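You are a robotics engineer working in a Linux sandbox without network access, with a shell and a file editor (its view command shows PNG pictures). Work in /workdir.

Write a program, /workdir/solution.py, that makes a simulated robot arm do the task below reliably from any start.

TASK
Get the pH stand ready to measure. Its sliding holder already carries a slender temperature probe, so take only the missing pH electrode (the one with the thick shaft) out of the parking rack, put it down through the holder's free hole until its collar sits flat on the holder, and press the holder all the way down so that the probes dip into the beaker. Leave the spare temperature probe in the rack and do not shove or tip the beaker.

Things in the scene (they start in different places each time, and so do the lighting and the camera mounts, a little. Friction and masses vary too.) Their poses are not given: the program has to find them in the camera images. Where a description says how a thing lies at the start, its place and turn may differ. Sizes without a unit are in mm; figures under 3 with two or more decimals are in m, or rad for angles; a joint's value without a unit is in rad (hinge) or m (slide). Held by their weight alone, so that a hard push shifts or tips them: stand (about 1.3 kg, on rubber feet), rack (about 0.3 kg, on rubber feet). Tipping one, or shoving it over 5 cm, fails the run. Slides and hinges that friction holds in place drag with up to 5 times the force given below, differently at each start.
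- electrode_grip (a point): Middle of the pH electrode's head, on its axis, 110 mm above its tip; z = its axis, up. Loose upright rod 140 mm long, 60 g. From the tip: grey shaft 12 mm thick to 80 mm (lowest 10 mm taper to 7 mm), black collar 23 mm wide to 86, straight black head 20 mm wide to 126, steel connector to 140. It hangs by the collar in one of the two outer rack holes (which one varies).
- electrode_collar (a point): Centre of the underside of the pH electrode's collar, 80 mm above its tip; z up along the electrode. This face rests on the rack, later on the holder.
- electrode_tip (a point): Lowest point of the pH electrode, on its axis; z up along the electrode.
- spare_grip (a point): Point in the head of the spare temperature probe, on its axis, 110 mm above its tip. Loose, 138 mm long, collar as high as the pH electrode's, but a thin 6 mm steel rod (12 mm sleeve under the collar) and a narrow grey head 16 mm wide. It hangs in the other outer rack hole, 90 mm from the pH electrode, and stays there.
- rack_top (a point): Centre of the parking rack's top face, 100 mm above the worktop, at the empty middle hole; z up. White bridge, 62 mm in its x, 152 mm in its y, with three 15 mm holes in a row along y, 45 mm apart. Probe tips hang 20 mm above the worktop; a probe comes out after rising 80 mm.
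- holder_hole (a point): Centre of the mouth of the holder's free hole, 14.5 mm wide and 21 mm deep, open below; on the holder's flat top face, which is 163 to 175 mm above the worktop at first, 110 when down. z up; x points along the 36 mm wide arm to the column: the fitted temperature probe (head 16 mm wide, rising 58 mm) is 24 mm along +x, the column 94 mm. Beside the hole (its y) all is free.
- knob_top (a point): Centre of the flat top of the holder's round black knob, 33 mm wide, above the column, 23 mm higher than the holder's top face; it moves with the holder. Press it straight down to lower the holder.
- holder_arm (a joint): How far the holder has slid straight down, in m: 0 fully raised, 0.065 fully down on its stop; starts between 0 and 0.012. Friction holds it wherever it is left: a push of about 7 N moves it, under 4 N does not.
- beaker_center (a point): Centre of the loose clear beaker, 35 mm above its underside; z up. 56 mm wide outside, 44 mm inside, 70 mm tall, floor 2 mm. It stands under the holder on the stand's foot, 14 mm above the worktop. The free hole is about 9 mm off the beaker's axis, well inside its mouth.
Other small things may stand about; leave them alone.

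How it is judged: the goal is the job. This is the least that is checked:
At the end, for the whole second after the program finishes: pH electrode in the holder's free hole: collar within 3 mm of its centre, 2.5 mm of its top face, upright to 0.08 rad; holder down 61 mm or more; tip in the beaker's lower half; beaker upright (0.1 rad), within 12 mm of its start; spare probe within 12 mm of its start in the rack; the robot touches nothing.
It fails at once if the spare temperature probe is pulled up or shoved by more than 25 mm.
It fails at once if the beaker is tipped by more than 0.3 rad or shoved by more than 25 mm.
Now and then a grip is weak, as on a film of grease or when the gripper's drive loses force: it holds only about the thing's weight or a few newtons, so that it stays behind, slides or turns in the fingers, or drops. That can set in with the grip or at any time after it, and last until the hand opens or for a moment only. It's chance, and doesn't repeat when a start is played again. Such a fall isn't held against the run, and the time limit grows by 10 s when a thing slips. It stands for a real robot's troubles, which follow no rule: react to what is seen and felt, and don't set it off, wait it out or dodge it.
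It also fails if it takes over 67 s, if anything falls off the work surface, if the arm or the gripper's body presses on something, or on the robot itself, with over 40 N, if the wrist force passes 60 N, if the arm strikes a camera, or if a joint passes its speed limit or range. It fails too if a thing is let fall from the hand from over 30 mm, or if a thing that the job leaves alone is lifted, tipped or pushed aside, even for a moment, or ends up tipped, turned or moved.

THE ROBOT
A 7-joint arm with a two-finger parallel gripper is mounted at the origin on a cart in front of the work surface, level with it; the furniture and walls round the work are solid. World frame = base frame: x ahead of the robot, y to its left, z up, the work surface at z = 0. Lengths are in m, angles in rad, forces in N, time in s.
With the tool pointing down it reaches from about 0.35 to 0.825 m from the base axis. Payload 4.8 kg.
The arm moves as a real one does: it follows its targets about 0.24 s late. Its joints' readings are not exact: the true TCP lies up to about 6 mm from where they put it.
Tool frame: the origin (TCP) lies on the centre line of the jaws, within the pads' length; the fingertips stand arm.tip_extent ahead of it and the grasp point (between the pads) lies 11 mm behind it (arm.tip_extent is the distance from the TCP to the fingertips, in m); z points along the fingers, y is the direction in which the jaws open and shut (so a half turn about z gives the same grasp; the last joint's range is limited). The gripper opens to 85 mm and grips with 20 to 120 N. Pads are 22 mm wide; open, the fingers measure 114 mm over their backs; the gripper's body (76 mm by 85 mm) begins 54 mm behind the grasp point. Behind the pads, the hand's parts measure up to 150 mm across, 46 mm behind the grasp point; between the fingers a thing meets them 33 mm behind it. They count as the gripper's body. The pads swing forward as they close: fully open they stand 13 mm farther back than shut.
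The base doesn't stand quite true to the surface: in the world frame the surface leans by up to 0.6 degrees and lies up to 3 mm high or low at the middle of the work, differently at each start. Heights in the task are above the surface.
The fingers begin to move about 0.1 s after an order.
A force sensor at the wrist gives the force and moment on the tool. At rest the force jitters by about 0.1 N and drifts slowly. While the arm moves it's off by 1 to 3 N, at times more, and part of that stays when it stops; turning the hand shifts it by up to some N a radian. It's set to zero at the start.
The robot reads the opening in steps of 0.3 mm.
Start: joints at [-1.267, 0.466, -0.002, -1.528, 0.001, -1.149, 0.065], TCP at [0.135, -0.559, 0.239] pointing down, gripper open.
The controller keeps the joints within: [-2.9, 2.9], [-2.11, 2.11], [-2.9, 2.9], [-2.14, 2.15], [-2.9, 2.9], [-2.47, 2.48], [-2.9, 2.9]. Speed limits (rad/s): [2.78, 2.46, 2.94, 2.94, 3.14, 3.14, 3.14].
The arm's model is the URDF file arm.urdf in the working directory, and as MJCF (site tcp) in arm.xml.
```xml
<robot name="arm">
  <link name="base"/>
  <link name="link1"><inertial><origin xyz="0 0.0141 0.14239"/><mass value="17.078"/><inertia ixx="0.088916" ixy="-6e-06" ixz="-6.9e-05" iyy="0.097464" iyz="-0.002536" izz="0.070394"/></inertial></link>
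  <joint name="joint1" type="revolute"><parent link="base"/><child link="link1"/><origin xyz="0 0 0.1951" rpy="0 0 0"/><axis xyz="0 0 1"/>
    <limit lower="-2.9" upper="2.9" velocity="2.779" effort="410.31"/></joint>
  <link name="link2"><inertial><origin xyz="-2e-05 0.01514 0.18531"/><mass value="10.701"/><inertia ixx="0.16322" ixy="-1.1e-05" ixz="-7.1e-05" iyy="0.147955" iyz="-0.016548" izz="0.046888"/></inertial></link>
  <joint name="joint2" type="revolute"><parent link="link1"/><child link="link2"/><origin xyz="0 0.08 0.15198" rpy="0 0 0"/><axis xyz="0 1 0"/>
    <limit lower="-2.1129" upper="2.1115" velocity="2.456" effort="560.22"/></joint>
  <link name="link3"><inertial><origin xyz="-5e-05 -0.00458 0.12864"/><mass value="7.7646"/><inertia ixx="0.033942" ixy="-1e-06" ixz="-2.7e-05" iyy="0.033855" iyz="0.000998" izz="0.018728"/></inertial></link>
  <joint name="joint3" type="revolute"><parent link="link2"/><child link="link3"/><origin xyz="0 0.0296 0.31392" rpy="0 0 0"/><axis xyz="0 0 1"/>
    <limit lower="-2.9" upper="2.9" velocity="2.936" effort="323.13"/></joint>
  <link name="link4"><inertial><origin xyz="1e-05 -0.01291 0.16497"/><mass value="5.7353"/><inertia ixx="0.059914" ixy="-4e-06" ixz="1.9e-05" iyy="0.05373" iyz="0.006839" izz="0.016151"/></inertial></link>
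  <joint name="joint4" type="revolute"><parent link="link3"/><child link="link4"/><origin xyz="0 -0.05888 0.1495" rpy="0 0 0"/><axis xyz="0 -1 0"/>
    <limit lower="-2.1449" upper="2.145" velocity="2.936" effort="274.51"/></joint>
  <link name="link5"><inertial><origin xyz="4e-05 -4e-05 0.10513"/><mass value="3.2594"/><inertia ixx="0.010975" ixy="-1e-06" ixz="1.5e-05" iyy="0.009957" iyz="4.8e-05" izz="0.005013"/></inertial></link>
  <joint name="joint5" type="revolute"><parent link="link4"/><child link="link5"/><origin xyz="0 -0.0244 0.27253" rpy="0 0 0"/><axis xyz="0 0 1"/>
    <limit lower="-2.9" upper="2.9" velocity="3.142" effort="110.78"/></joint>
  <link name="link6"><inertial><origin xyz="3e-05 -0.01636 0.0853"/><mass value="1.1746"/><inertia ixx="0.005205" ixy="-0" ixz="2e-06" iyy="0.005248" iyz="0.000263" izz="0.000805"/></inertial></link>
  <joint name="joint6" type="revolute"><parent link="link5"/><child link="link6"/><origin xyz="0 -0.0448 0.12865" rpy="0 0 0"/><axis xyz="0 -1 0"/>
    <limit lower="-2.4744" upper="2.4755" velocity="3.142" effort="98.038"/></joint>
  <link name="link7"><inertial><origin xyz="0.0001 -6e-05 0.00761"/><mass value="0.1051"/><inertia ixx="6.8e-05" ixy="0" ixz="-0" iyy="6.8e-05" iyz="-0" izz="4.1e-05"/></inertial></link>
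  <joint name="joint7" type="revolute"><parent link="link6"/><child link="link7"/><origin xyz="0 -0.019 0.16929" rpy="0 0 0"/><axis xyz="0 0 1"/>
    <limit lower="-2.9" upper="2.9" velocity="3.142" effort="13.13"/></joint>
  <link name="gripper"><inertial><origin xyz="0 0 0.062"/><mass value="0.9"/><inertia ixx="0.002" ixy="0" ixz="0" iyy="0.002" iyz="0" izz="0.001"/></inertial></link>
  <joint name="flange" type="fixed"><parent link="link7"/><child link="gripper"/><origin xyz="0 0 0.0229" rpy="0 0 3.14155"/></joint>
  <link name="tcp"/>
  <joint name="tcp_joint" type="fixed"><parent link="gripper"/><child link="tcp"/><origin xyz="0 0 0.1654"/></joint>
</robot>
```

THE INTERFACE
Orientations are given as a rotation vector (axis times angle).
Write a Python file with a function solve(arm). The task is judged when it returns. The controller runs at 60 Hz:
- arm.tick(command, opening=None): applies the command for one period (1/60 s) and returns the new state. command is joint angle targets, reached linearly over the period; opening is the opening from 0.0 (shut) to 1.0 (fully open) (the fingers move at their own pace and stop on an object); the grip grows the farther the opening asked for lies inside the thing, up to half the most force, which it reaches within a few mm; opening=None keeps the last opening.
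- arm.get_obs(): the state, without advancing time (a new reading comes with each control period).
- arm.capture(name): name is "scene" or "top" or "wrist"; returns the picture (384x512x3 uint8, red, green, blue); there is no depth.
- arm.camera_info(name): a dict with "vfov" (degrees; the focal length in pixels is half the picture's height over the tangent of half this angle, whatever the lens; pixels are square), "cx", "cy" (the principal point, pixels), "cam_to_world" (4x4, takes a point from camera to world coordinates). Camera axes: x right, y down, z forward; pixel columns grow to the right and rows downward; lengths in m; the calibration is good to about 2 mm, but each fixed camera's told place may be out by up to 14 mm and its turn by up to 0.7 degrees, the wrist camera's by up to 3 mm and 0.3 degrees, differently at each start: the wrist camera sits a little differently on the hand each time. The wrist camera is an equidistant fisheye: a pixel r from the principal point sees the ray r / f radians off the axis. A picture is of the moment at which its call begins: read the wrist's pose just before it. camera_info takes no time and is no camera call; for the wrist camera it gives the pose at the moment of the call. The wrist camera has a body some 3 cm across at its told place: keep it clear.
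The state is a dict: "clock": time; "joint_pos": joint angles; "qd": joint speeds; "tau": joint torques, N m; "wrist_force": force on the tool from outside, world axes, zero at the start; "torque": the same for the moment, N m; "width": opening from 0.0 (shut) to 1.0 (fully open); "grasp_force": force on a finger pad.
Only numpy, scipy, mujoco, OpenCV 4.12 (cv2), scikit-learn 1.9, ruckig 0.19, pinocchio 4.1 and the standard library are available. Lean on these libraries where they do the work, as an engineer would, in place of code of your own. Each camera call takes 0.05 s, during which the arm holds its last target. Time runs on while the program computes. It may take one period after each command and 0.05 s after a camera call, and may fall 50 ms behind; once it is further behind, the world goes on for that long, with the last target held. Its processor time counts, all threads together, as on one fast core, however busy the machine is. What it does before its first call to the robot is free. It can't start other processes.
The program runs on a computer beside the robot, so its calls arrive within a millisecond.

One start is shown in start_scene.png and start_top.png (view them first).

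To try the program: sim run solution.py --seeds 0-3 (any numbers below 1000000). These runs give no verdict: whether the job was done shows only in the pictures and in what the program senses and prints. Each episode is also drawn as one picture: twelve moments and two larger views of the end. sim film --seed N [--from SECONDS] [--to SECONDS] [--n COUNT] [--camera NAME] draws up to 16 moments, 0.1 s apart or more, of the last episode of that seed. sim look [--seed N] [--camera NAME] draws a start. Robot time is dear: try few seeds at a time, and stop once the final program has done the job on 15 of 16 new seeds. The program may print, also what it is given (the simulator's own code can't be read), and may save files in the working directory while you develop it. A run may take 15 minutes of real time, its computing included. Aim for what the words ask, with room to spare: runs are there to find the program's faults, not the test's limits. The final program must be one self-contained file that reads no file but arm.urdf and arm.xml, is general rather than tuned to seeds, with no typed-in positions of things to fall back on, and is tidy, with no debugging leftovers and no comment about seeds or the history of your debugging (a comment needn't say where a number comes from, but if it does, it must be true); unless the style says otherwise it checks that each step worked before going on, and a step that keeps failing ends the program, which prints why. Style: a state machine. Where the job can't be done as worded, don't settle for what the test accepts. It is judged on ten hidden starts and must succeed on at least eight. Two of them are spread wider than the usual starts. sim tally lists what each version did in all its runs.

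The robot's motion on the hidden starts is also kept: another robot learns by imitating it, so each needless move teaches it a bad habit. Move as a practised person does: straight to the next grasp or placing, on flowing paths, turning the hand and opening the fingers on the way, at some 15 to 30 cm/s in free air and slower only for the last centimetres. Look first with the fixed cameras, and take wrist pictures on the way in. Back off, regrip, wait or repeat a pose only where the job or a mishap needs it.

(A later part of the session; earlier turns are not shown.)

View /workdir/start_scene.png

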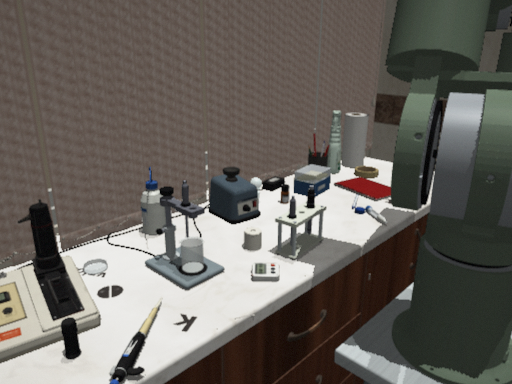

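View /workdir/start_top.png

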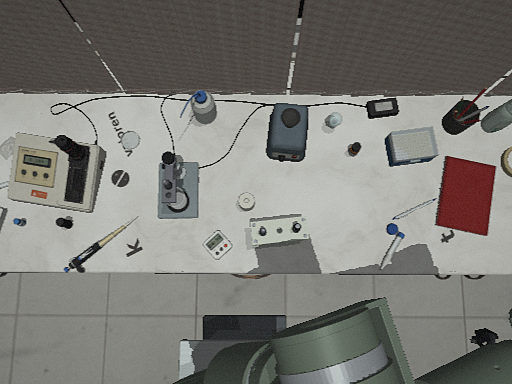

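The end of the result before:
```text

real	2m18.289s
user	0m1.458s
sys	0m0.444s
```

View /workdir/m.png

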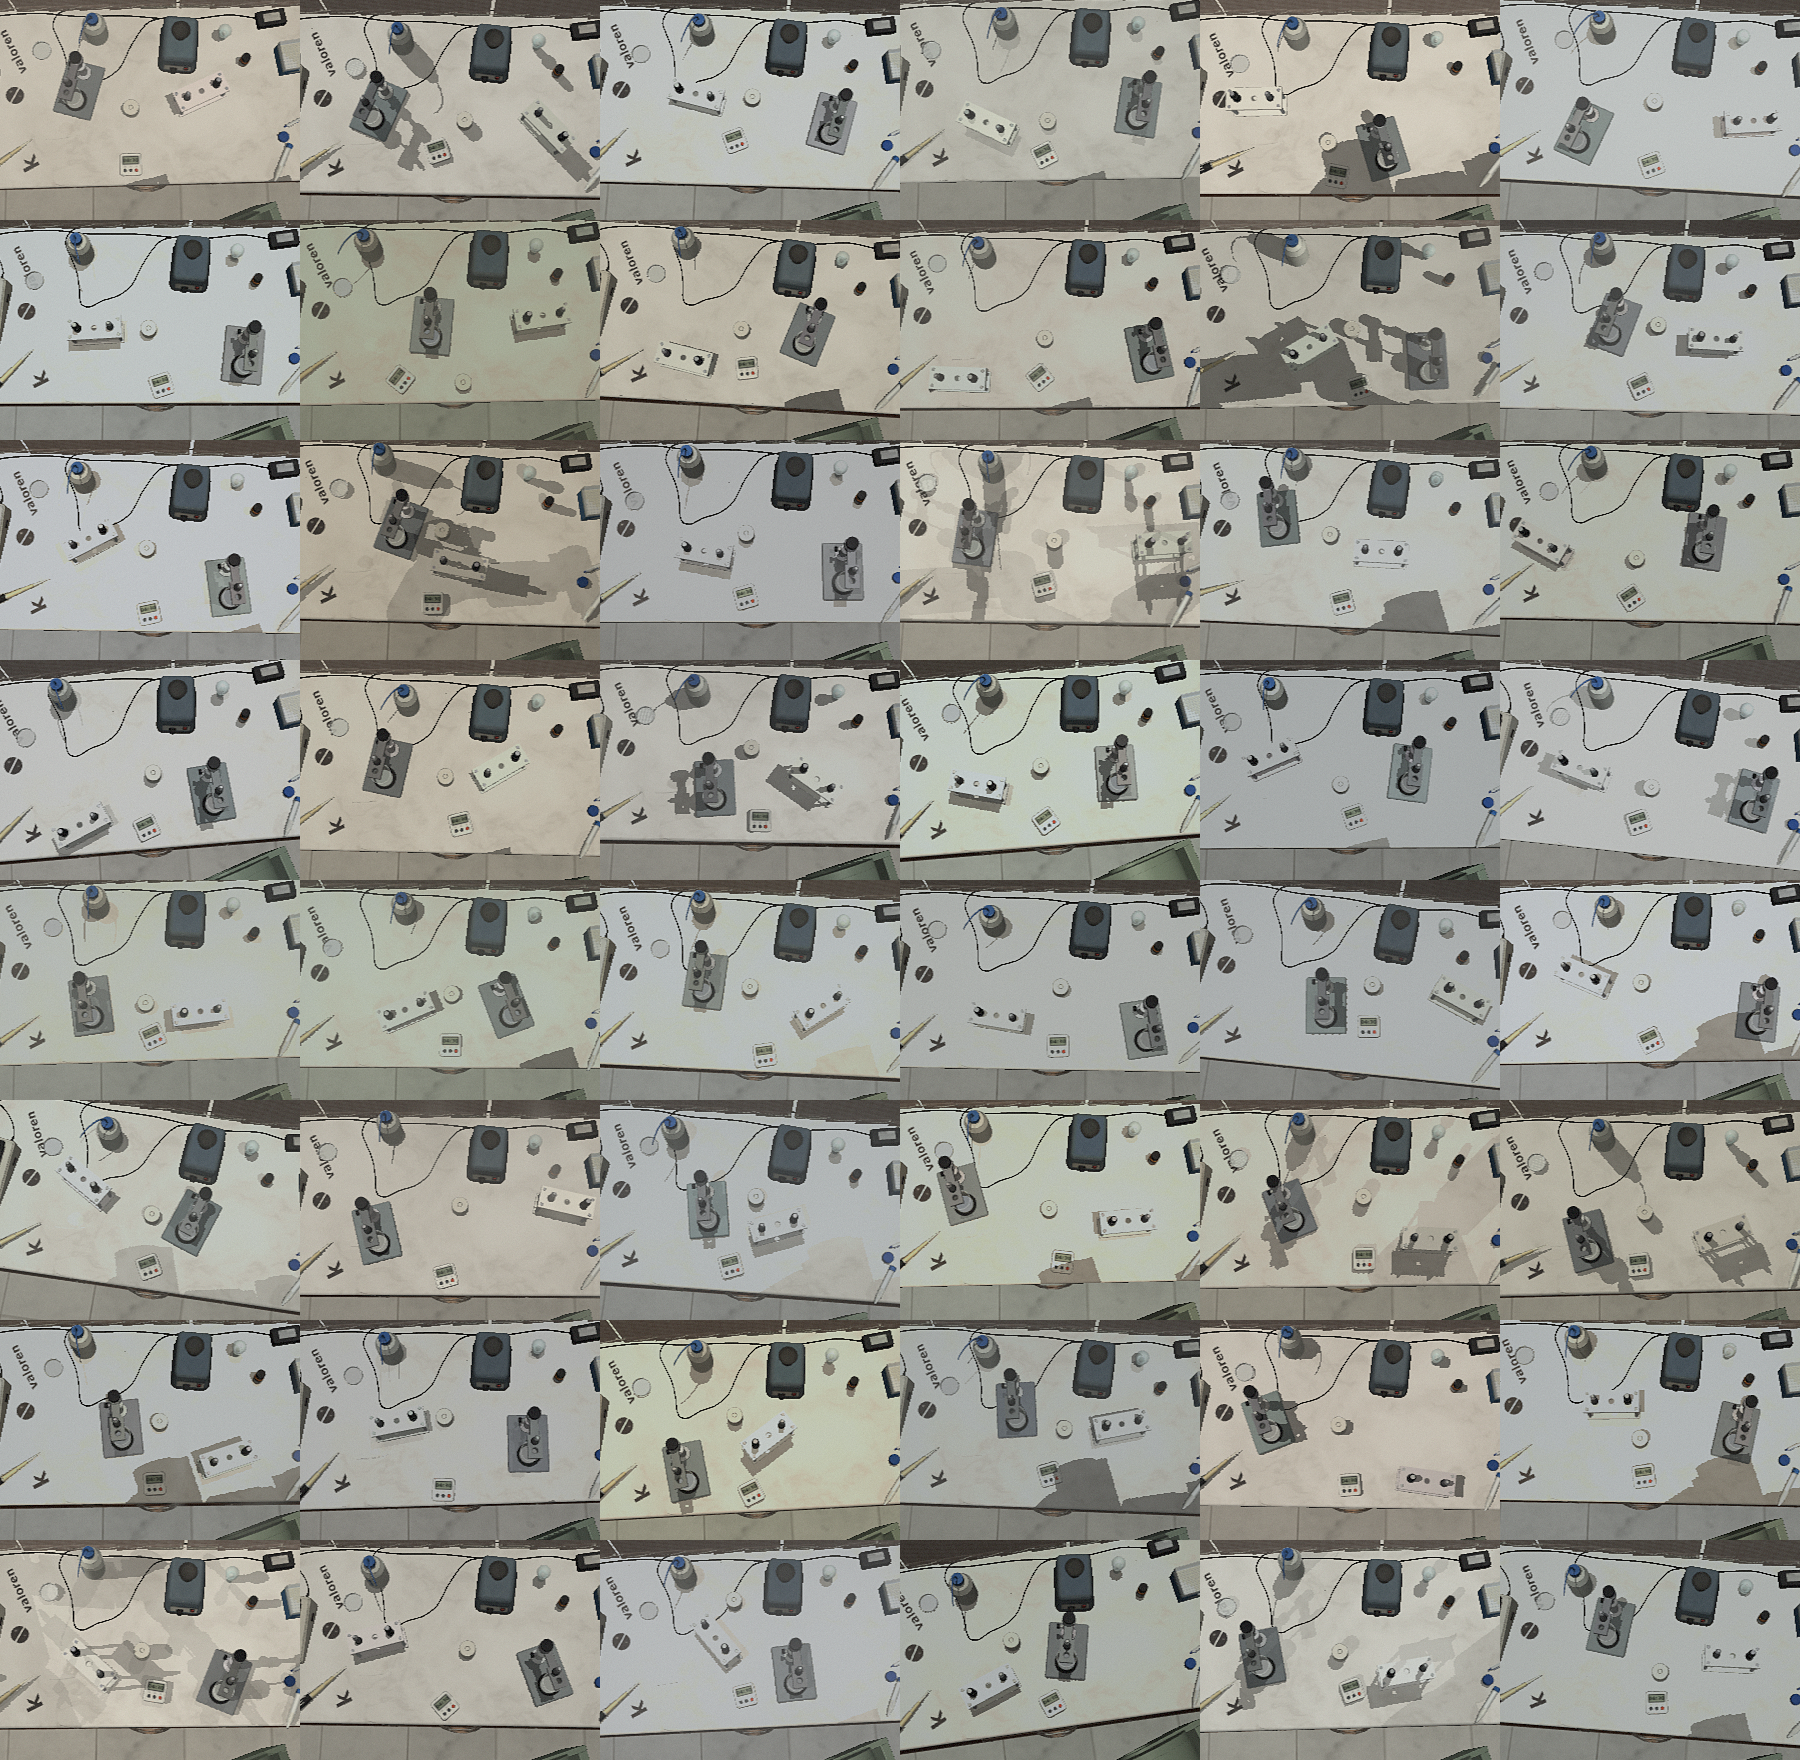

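```bash
cd /workdir; cat > dev/survey.py <<'E'
import numpy as np, pickle, time, mujoco
from scipy.spatial.transform import Rotation as Rot
m=mujoco.MjModel.from_xml_path('arm.xml');d=mujoco.MjData(m)
def fk(q):
    d.qpos[:]=q;mujoco.mj_kinematics(m,d);mujoco.mj_comPos(m,d)
    return d.site_xpos[0].copy(),d.site_xmat[0].reshape(3,3).copy()
def ik(q,p,R):
    q=q.copy();J=np.zeros((6,7));W=np.diag([1,1,.05,1,1,1,1])
    for _ in range(4):
        pp,RR=fk(q);mujoco.mj_jacSite(m,d,J[:3],J[3:],0)
        e=np.r_[p-pp,Rot.from_matrix(R@RR.T).as_rotvec()]
        q+=W@J.T@np.linalg.solve(J@W@J.T+1e-7*np.eye(6),e)
    return q
def down(y): return np.array([[np.cos(y),np.sin(y),0],[np.sin(y),-np.cos(y),0],[0,0,-1]])
PX={0.3105:[(654,312),(703,433),(299,256),(187,260)],0.309:[(388,186),(340,303),(693,449),(805,480)]}
def solve(arm):
    ci=arm.camera_info('top');T=ci['cam_to_world'];f=192/np.tan(np.radians(ci['vfov']/2))
    px=PX[min(PX,key=lambda k:abs(k-T[0,3]))]
    P=[]
    for (X,Y),z in zip(px,[.192,.169,.105,.105]):
        r=T[:3,:3]@[(110+X/3.4-.35-ci['cx'])/f,(100+Y/3.4-.35-ci['cy'])/f,1];P.append(T[:3,3]+r*(z-T[2,3])/r[2])
    print(P)
    knob,hole,el,sp=P
    ys=np.arctan2(*(knob-hole)[1::-1])
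    o=arm.get_obs();S={'q':o['joint_pos'].copy()};p,R=fk(S['q']);S['x']=np.r_[p,np.arctan2(R[1,0],R[0,0])]
    log=[];pics=[]
    def tick(op=None):
        o=arm.tick(S['q'],op);log.append((S['q'].copy(),o))
    def snap():
        o=arm.get_obs();c=arm.camera_info('wrist');pics.append((o,c,arm.capture('wrist')))
    def go(x,T,op=None,n=0,hold=30):
        x0=S['x'];N=int(T*60)
        for i in range(1,N+1):
            s=i/N;s=s**3*(10-15*s+6*s*s);y=x0+(x-x0)*s
            S['q']=ik(S['q'],y[:3],down(y[3]));tick(op)
            if n and i%n==0:snap()
        S['x']=x
        for _ in range(hold):tick()
        snap()
    go(np.r_[el[0]-.03,el[1]-.08,.32,ys],3)
    go(np.r_[el[:2],.25,ys],1,.6)
    go(np.r_[el[:2],.19,ys],1)
    go(np.r_[el[:2],.30,ys],1,.235)
    go(np.r_[el[:2]*.3+hole[:2]*.7,.31,ys],1.5,n=30)
    go(np.r_[hole[:2],.31,ys],1)
    go(np.r_[hole[:2],.26,ys],1,0)
    go(np.r_[hole[0]-.06,hole[1],.26,ys],1)
    go(np.r_[knob[:2],.26,ys],1)
    pickle.dump((P,log,pics),open('data/sv_%d.pkl'%(T[0,3]*1e4),'wb'))
E
sim run dev/survey.py --seeds 0-1; ls data
cat > dev/b.py <<'E'
import pickle,glob,cv2,numpy as np
for k,f in enumerate(sorted(glob.glob('data/sv_*'))):
    P,log,pics=pickle.load(open(f,'rb'))
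    I=[p[2][...,::-1] for p in pics]
    cv2.imwrite(f'm{k}.png',np.vstack([np.hstack(I[i*3:i*3+3]) for i in range(4)]))
E
python dev/b.py
```

View /workdir/m0.png

View /workdir/m1.png

```text
seed 0: ran (17.9 s)
  peaks (forces smoothed over 0.04 s; joint_speed as a share of its limit): {'wrist_N': 1.18, 'joint_speed': 0.25}
  printed:
    [array([0.62827335, 0.04725025, 0.192     ]), array([0.54266694, 0.08453288, 0.169     ]), array([ 0.43693316, -0.18762364,  0.105     ]), array([ 0.41240941, -0.27454455,  0.105     ])]
seed 1: ran (17.9 s)
  peaks (forces smoothed over 0.04 s; joint_speed as a share of its limit): {'wrist_N': 1.25, 'joint_speed': 0.36}
  printed:
    [array([ 0.48803349, -0.15542375,  0.192     ]), array([ 0.40029644, -0.19071269,  0.169     ]), array([0.55052501, 0.11613558, 0.105     ]), array([0.54899168, 0.20462317, 0.105     ])]
seed 0 drawn, picture: /workdir/pics/film_6_0.png
seed 1 drawn, picture: /workdir/pics/film_6_1.png
2 run
s_188590943.pkl
s_188591134.pkl
s_188591392.pkl
s_188592013.pkl
sv_3090.pkl
sv_3104.pkl
```

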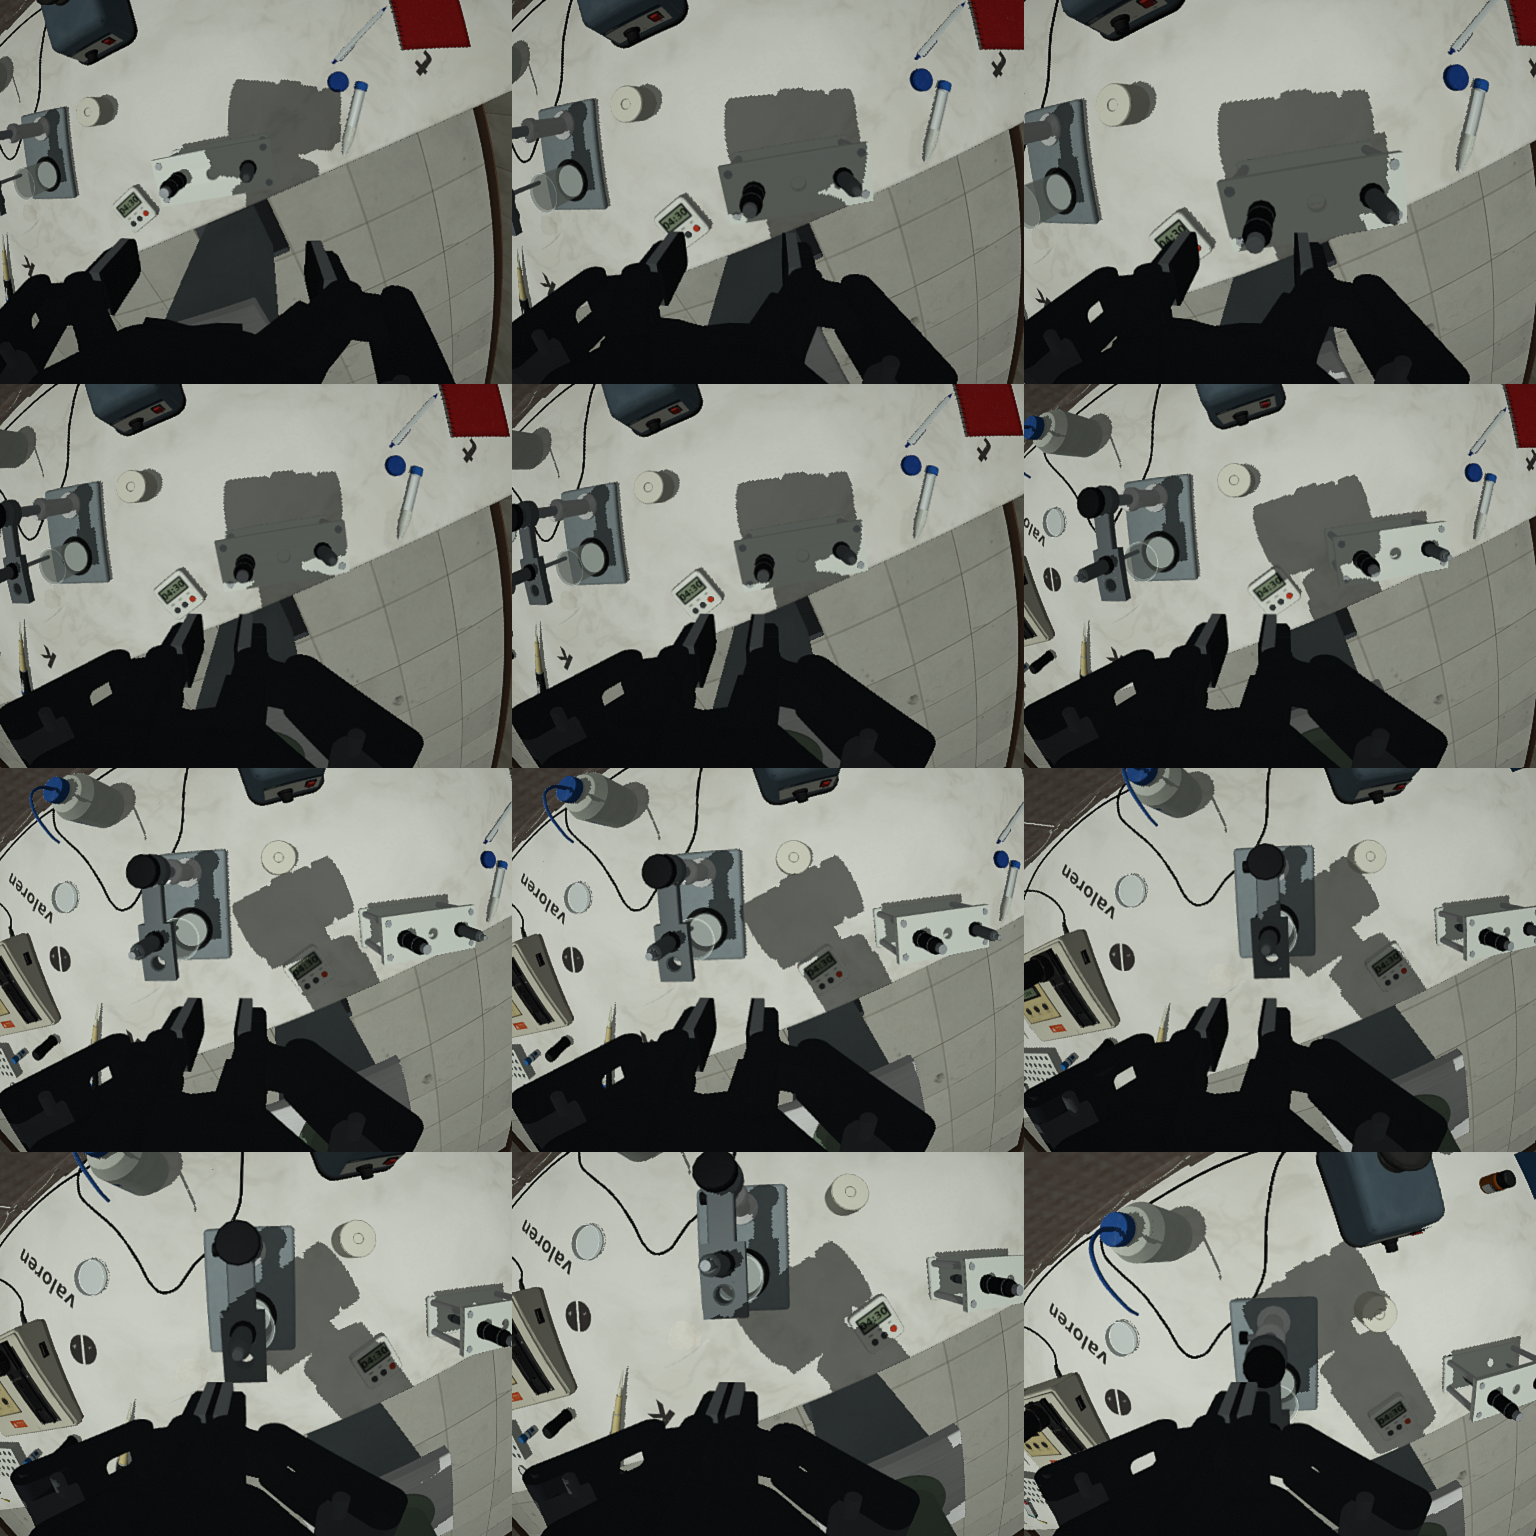

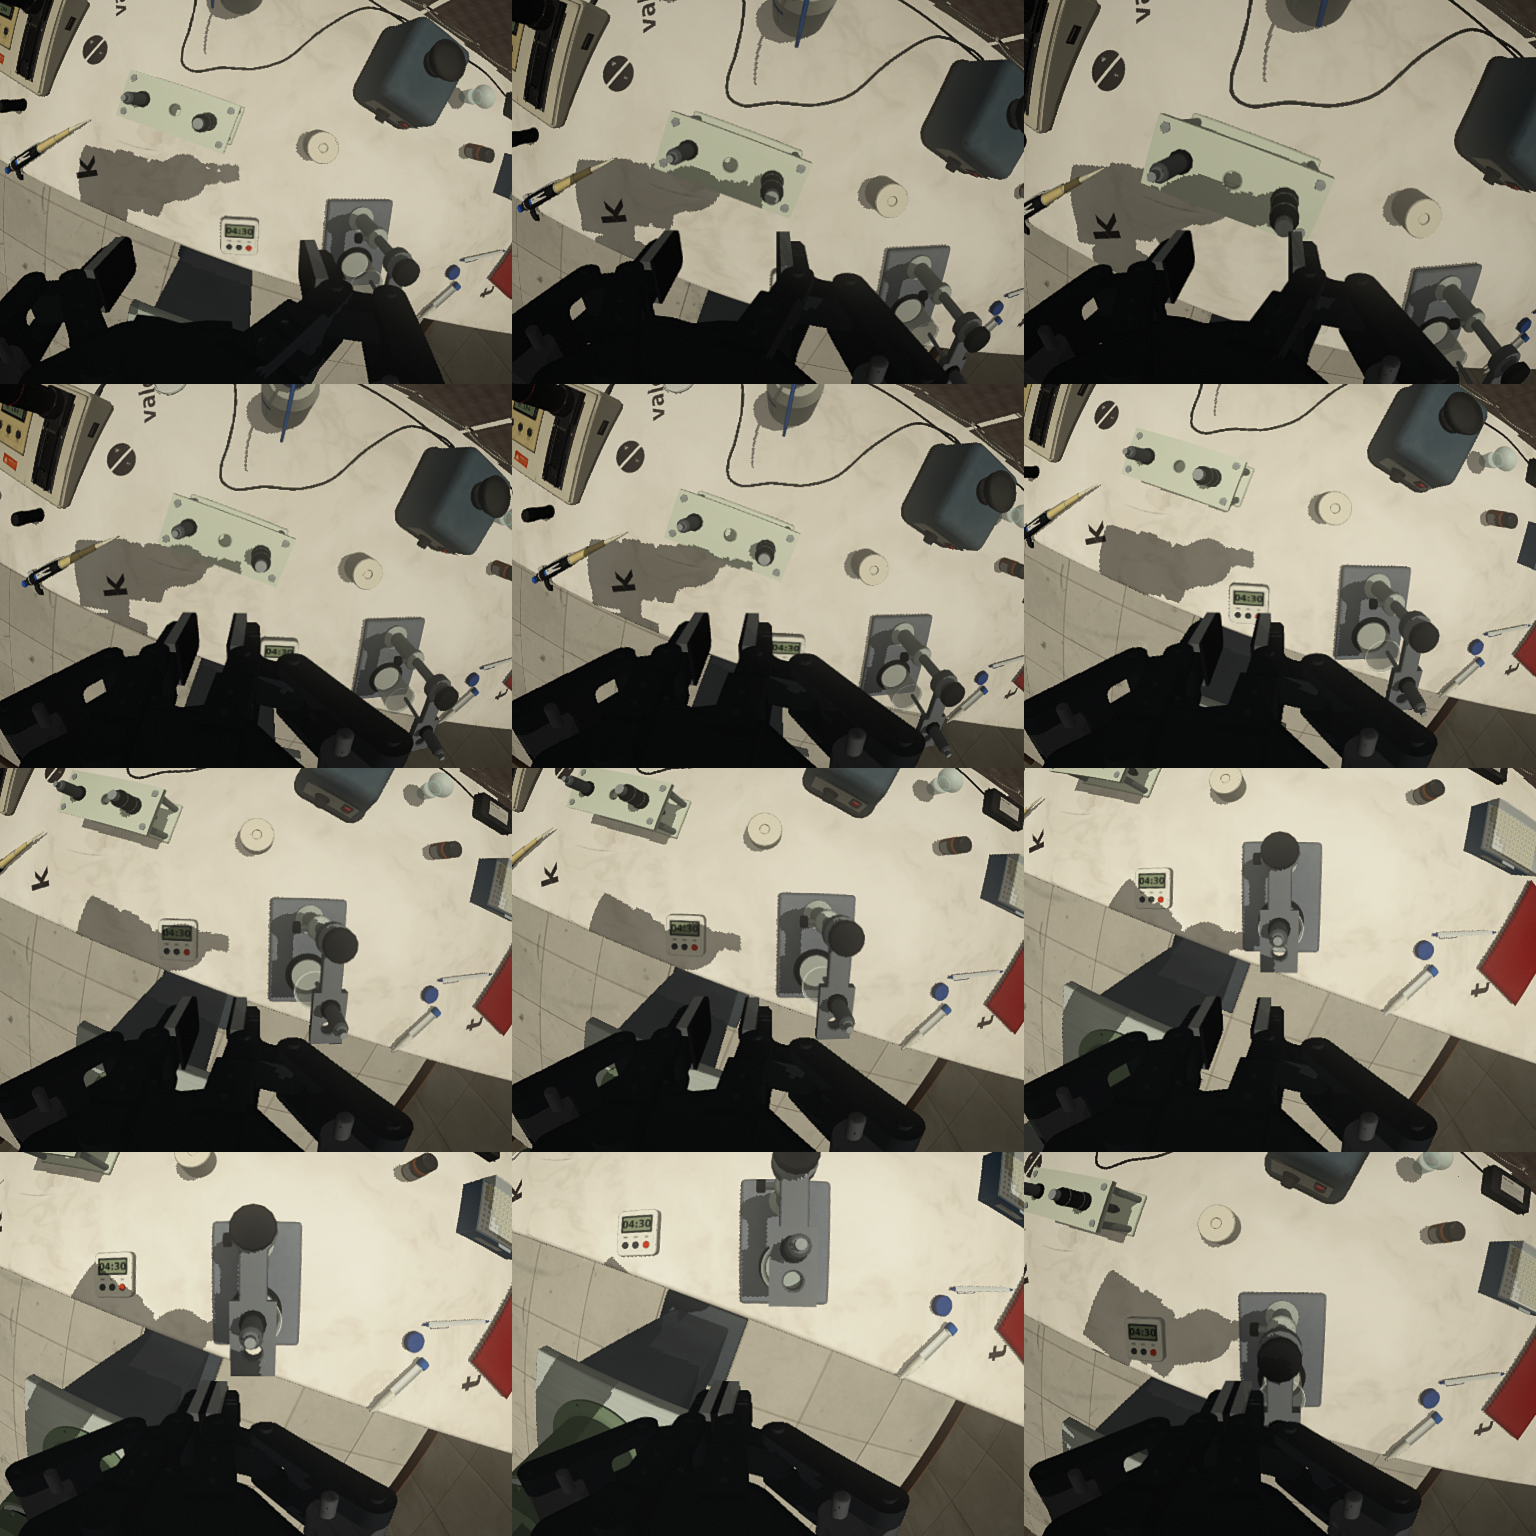

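```bash
cd /workdir; cat > dev/c.py <<'E'
import pickle,glob,cv2,numpy as np,sys
sys.path.insert(0,'dev');from survey import fk
np.set_printoptions(precision=4,suppress=True,linewidth=150)
A=[pickle.load(open(f,'rb')) for f in sorted(glob.glob('data/sv_*'))]
def crop(k,i,u,v,s=150):
    im=A[k][2][i][2][v:v+s,u:u+s,::-1]; im=(255*(im/255.)**.65).astype(np.uint8)
    return cv2.resize(im,(600,600),interpolation=cv2.INTER_CUBIC)
I=[crop(0,6,100,70),crop(0,10,150,25),crop(0,5,50,80),crop(1,9,180,85),crop(1,10,200,10),crop(1,8,180,58),crop(0,2,170,130),crop(1,2,105,100),crop(1,11,20,0)]
cv2.imwrite('m.png',np.vstack([np.hstack(I[i*3:i*3+3]) for i in range(3)]))
P,log,pics=A[1]
t=np.array([o['clock'] for q,o in log]);C=np.array([fk(q)[0] for q,o in log]);M=np.array([fk(o['joint_pos'])[0] for q,o in log])
for lag in np.arange(.18,.3,.02):
    print(lag,np.abs(np.stack([np.interp(t-lag,t,C[:,i]) for i in range(3)],1)-M).max(0))
for i in range(150,400,6):print(round(t[i],3),C[i],(M[i]-C[i])*1e3,log[i][1]['wrist_force'],round(log[i][1]['width'],3))
for o,c,im in pics:
    p,R=fk(o['joint_pos']);print(R.T@(c['cam_to_world'][:3,3]-p)*1e3,o['width'])
E
python dev/c.py
```

View /workdir/m.png

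```text
0.18 [0.0152 0.0211 0.0134]
0.19999999999999998 [0.0107 0.0137 0.01  ]
0.21999999999999997 [0.0068 0.0081 0.007 ]
0.23999999999999996 [0.0063 0.0052 0.0045]
0.25999999999999995 [0.0107 0.0104 0.0047]
0.2799999999999999 [0.0155 0.0176 0.0079]
2.517 [0.5081 0.0169 0.3174] [-28.1336 -36.6274  -5.0189] [0.1598 1.4333 1.3466] 0.999
2.617 [0.514  0.026  0.3186] [-22.6753 -27.8973  -4.0438] [0.9471 1.3436 1.3   ] 0.999
2.717 [0.5177 0.0318 0.3194] [-17.3261 -19.9955  -2.5984] [0.294  0.3268 0.4462] 0.999
2.817 [0.5197 0.0349 0.3198] [-10.6912 -13.1205  -1.0082] [-0.0361  0.7372  0.9079] 0.999
2.917 [0.5204 0.036  0.32  ] [-5.527  -7.5272 -0.7667] [ 0.0118  0.7313 -0.0659] 0.999
3.017 [0.5205 0.0361 0.32  ] [-2.6919 -3.8399 -1.1311] [ 0.2943  0.8932 -0.1524] 0.999
3.117 [0.5205 0.0361 0.32  ] [-1.3855 -1.9799 -0.9127] [ 0.3547  0.7526 -0.0289] 0.999
3.217 [0.5205 0.0361 0.32  ] [-0.7358 -1.1991 -0.1396] [ 0.2834  0.8396 -0.0956] 0.999
3.317 [0.5205 0.0361 0.32  ] [-0.3871 -0.8063  0.3234] [ 0.0196  0.783  -0.1122] 0.999
3.417 [0.5205 0.0361 0.32  ] [-0.2051 -0.5387  0.5499] [0.2144 0.8811 0.1274] 0.999
3.567 [0.5205 0.0361 0.32  ] [-0.072  -0.2494  0.7247] [ 0.0438  0.8198 -0.2359] 0.999
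3.667 [0.5209 0.0372 0.3191] [-0.4215 -1.1901  1.4928] [ 0.0888  0.9162 -0.3431] 0.984
3.767 [0.5227 0.0419 0.315 ] [-2.1836 -5.6744  5.0883] [ 0.1249  0.9292 -0.2742] 0.832
3.867 [0.5261 0.051  0.307 ] [ -5.7288 -13.6677  12.0927] [-0.0941  0.5572 -0.1864] 0.661
3.967 [0.5309 0.0639 0.2957] [ -9.2903 -22.5879  20.6726] [-0.5821  0.5004 -0.7192] 0.599
4.067 [0.5365 0.0786 0.2828] [ -9.8499 -29.0267  27.7135] [0.1313 0.9241 0.522 ] 0.599
4.167 [0.5419 0.093  0.2702] [ -9.8354 -31.177   30.4566] [-0.0868  0.6372  0.3286] 0.599
4.267 [0.5463 0.1048 0.2599] [ -9.1423 -28.9846  27.7671] [0.9949 0.4468 0.291 ] 0.599
4.367 [0.5491 0.1125 0.2532] [ -8.0007 -22.984   20.3816] [0.9833 0.5953 1.3739] 0.599
4.467 [0.5504 0.1157 0.2504] [ -6.5453 -14.8171  10.7542] [ 0.3606  1.2689 -0.5254] 0.599
4.567 [0.5505 0.1161 0.25  ] [-5.07   -7.3812  2.5387] [ 0.6973  1.1048 -0.2694] 0.599
4.667 [0.5505 0.1161 0.25  ] [-4.0039 -3.37   -1.1947] [ 0.3457  0.7418 -0.5968] 0.599
4.767 [0.5505 0.1161 0.25  ] [-3.1088 -1.9462 -1.453 ] [ 0.079   0.8786 -0.2069] 0.599
4.867 [0.5505 0.1161 0.25  ] [-1.6194 -1.2995 -0.6703] [0.3129 0.8043 0.1011] 0.599
4.967 [0.5505 0.1161 0.25  ] [-0.5039 -0.8758  0.0204] [0.0539 0.4253 0.0329] 0.599
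5.117 [0.5505 0.1161 0.25  ] [-0.1511 -0.486   0.2568] [0.1241 0.7072 0.0696] 0.599
5.217 [0.5505 0.1161 0.2492] [-0.1098 -0.2978  1.091 ] [0.0709 0.8415 0.1192] 0.599
5.317 [0.5505 0.1161 0.2457] [ 0.0527 -0.1247  4.6223] [-0.0384  0.7463  0.2271] 0.599
5.417 [0.5505 0.1161 0.2389] [ 0.9901  0.2376 11.4846] [-0.0292  0.6038 -0.1818] 0.599
5.517 [0.5505 0.1161 0.2292] [ 3.5155  1.0898 20.5095] [-0.1635  0.7504  0.6265] 0.599
5.617 [0.5505 0.1161 0.2181] [ 5.8106  1.8466 27.2938] [0.1738 1.4378 0.6688] 0.599
5.717 [0.5505 0.1161 0.2073] [ 3.9673  1.0824 27.3683] [-0.402   0.769  -0.5719] 0.599
5.817 [0.5505 0.1161 0.1985] [ 1.2359  0.5649 23.0738] [-0.5006  0.8509 -0.5932] 0.599
5.917 [0.5505 0.1161 0.1928] [ 0.0195  0.3108 16.9352] [-0.4764  1.1639 -0.6663] 0.599
6.017 [0.5505 0.1161 0.1903] [-0.3807  0.2916 10.0517] [ 0.0427  1.1964 -0.3129] 0.599
6.117 [0.5505 0.1161 0.19  ] [-0.5654  0.3     4.2077] [ 0.1287  1.1026 -0.3432] 0.599
6.217 [0.5505 0.1161 0.19  ] [-0.4547  0.3633  1.3722] [-0.1041  1.0184  0.0638] 0.599
6.317 [0.5505 0.1161 0.19  ] [-0.0377  0.508   0.7843] [-0.1796  0.7985 -0.2092] 0.599
6.417 [0.5505 0.1161 0.19  ] [0.2263 0.5866 0.6318] [-0.0635  0.8291  0.0453] 0.599
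6.517 [0.5505 0.1161 0.19  ] [0.2418 0.5941 0.5117] [-0.1016  0.7421  0.0173] 0.599
6.667 [0.5505 0.1161 0.19  ] [0.1553 0.573  0.3891] [-0.039   0.7812  0.1757] 0.599
6.767 [0.5505 0.1161 0.1915] [ 0.1346  0.5693 -1.0808] [0.0673 0.8145 0.0026] 0.583
[  69.515    22.545  -133.8968] 0.9991100702576111
[  69.5182   22.5411 -133.9015] 0.5986885245901639
[  69.5139   22.5478 -133.8963] 0.5986885245901639
[  69.5136   22.5487 -133.8934] 0.2332552693208431
[  69.5167   22.5444 -133.8972] 0.2332552693208431
[  69.5133   22.5493 -133.8968] 0.2332552693208431
[  69.5159   22.547  -133.903 ] 0.2332552693208431
[  69.5151   22.5477 -133.8986] 0.2332552693208431
[  69.5132   22.5495 -133.901 ] 0.2332552693208431
[  69.5171   22.5465 -133.8998] 0.0
[  69.5168   22.5465 -133.9003] 0.0
[  69.5139   22.546  -133.8963] 0.0
```

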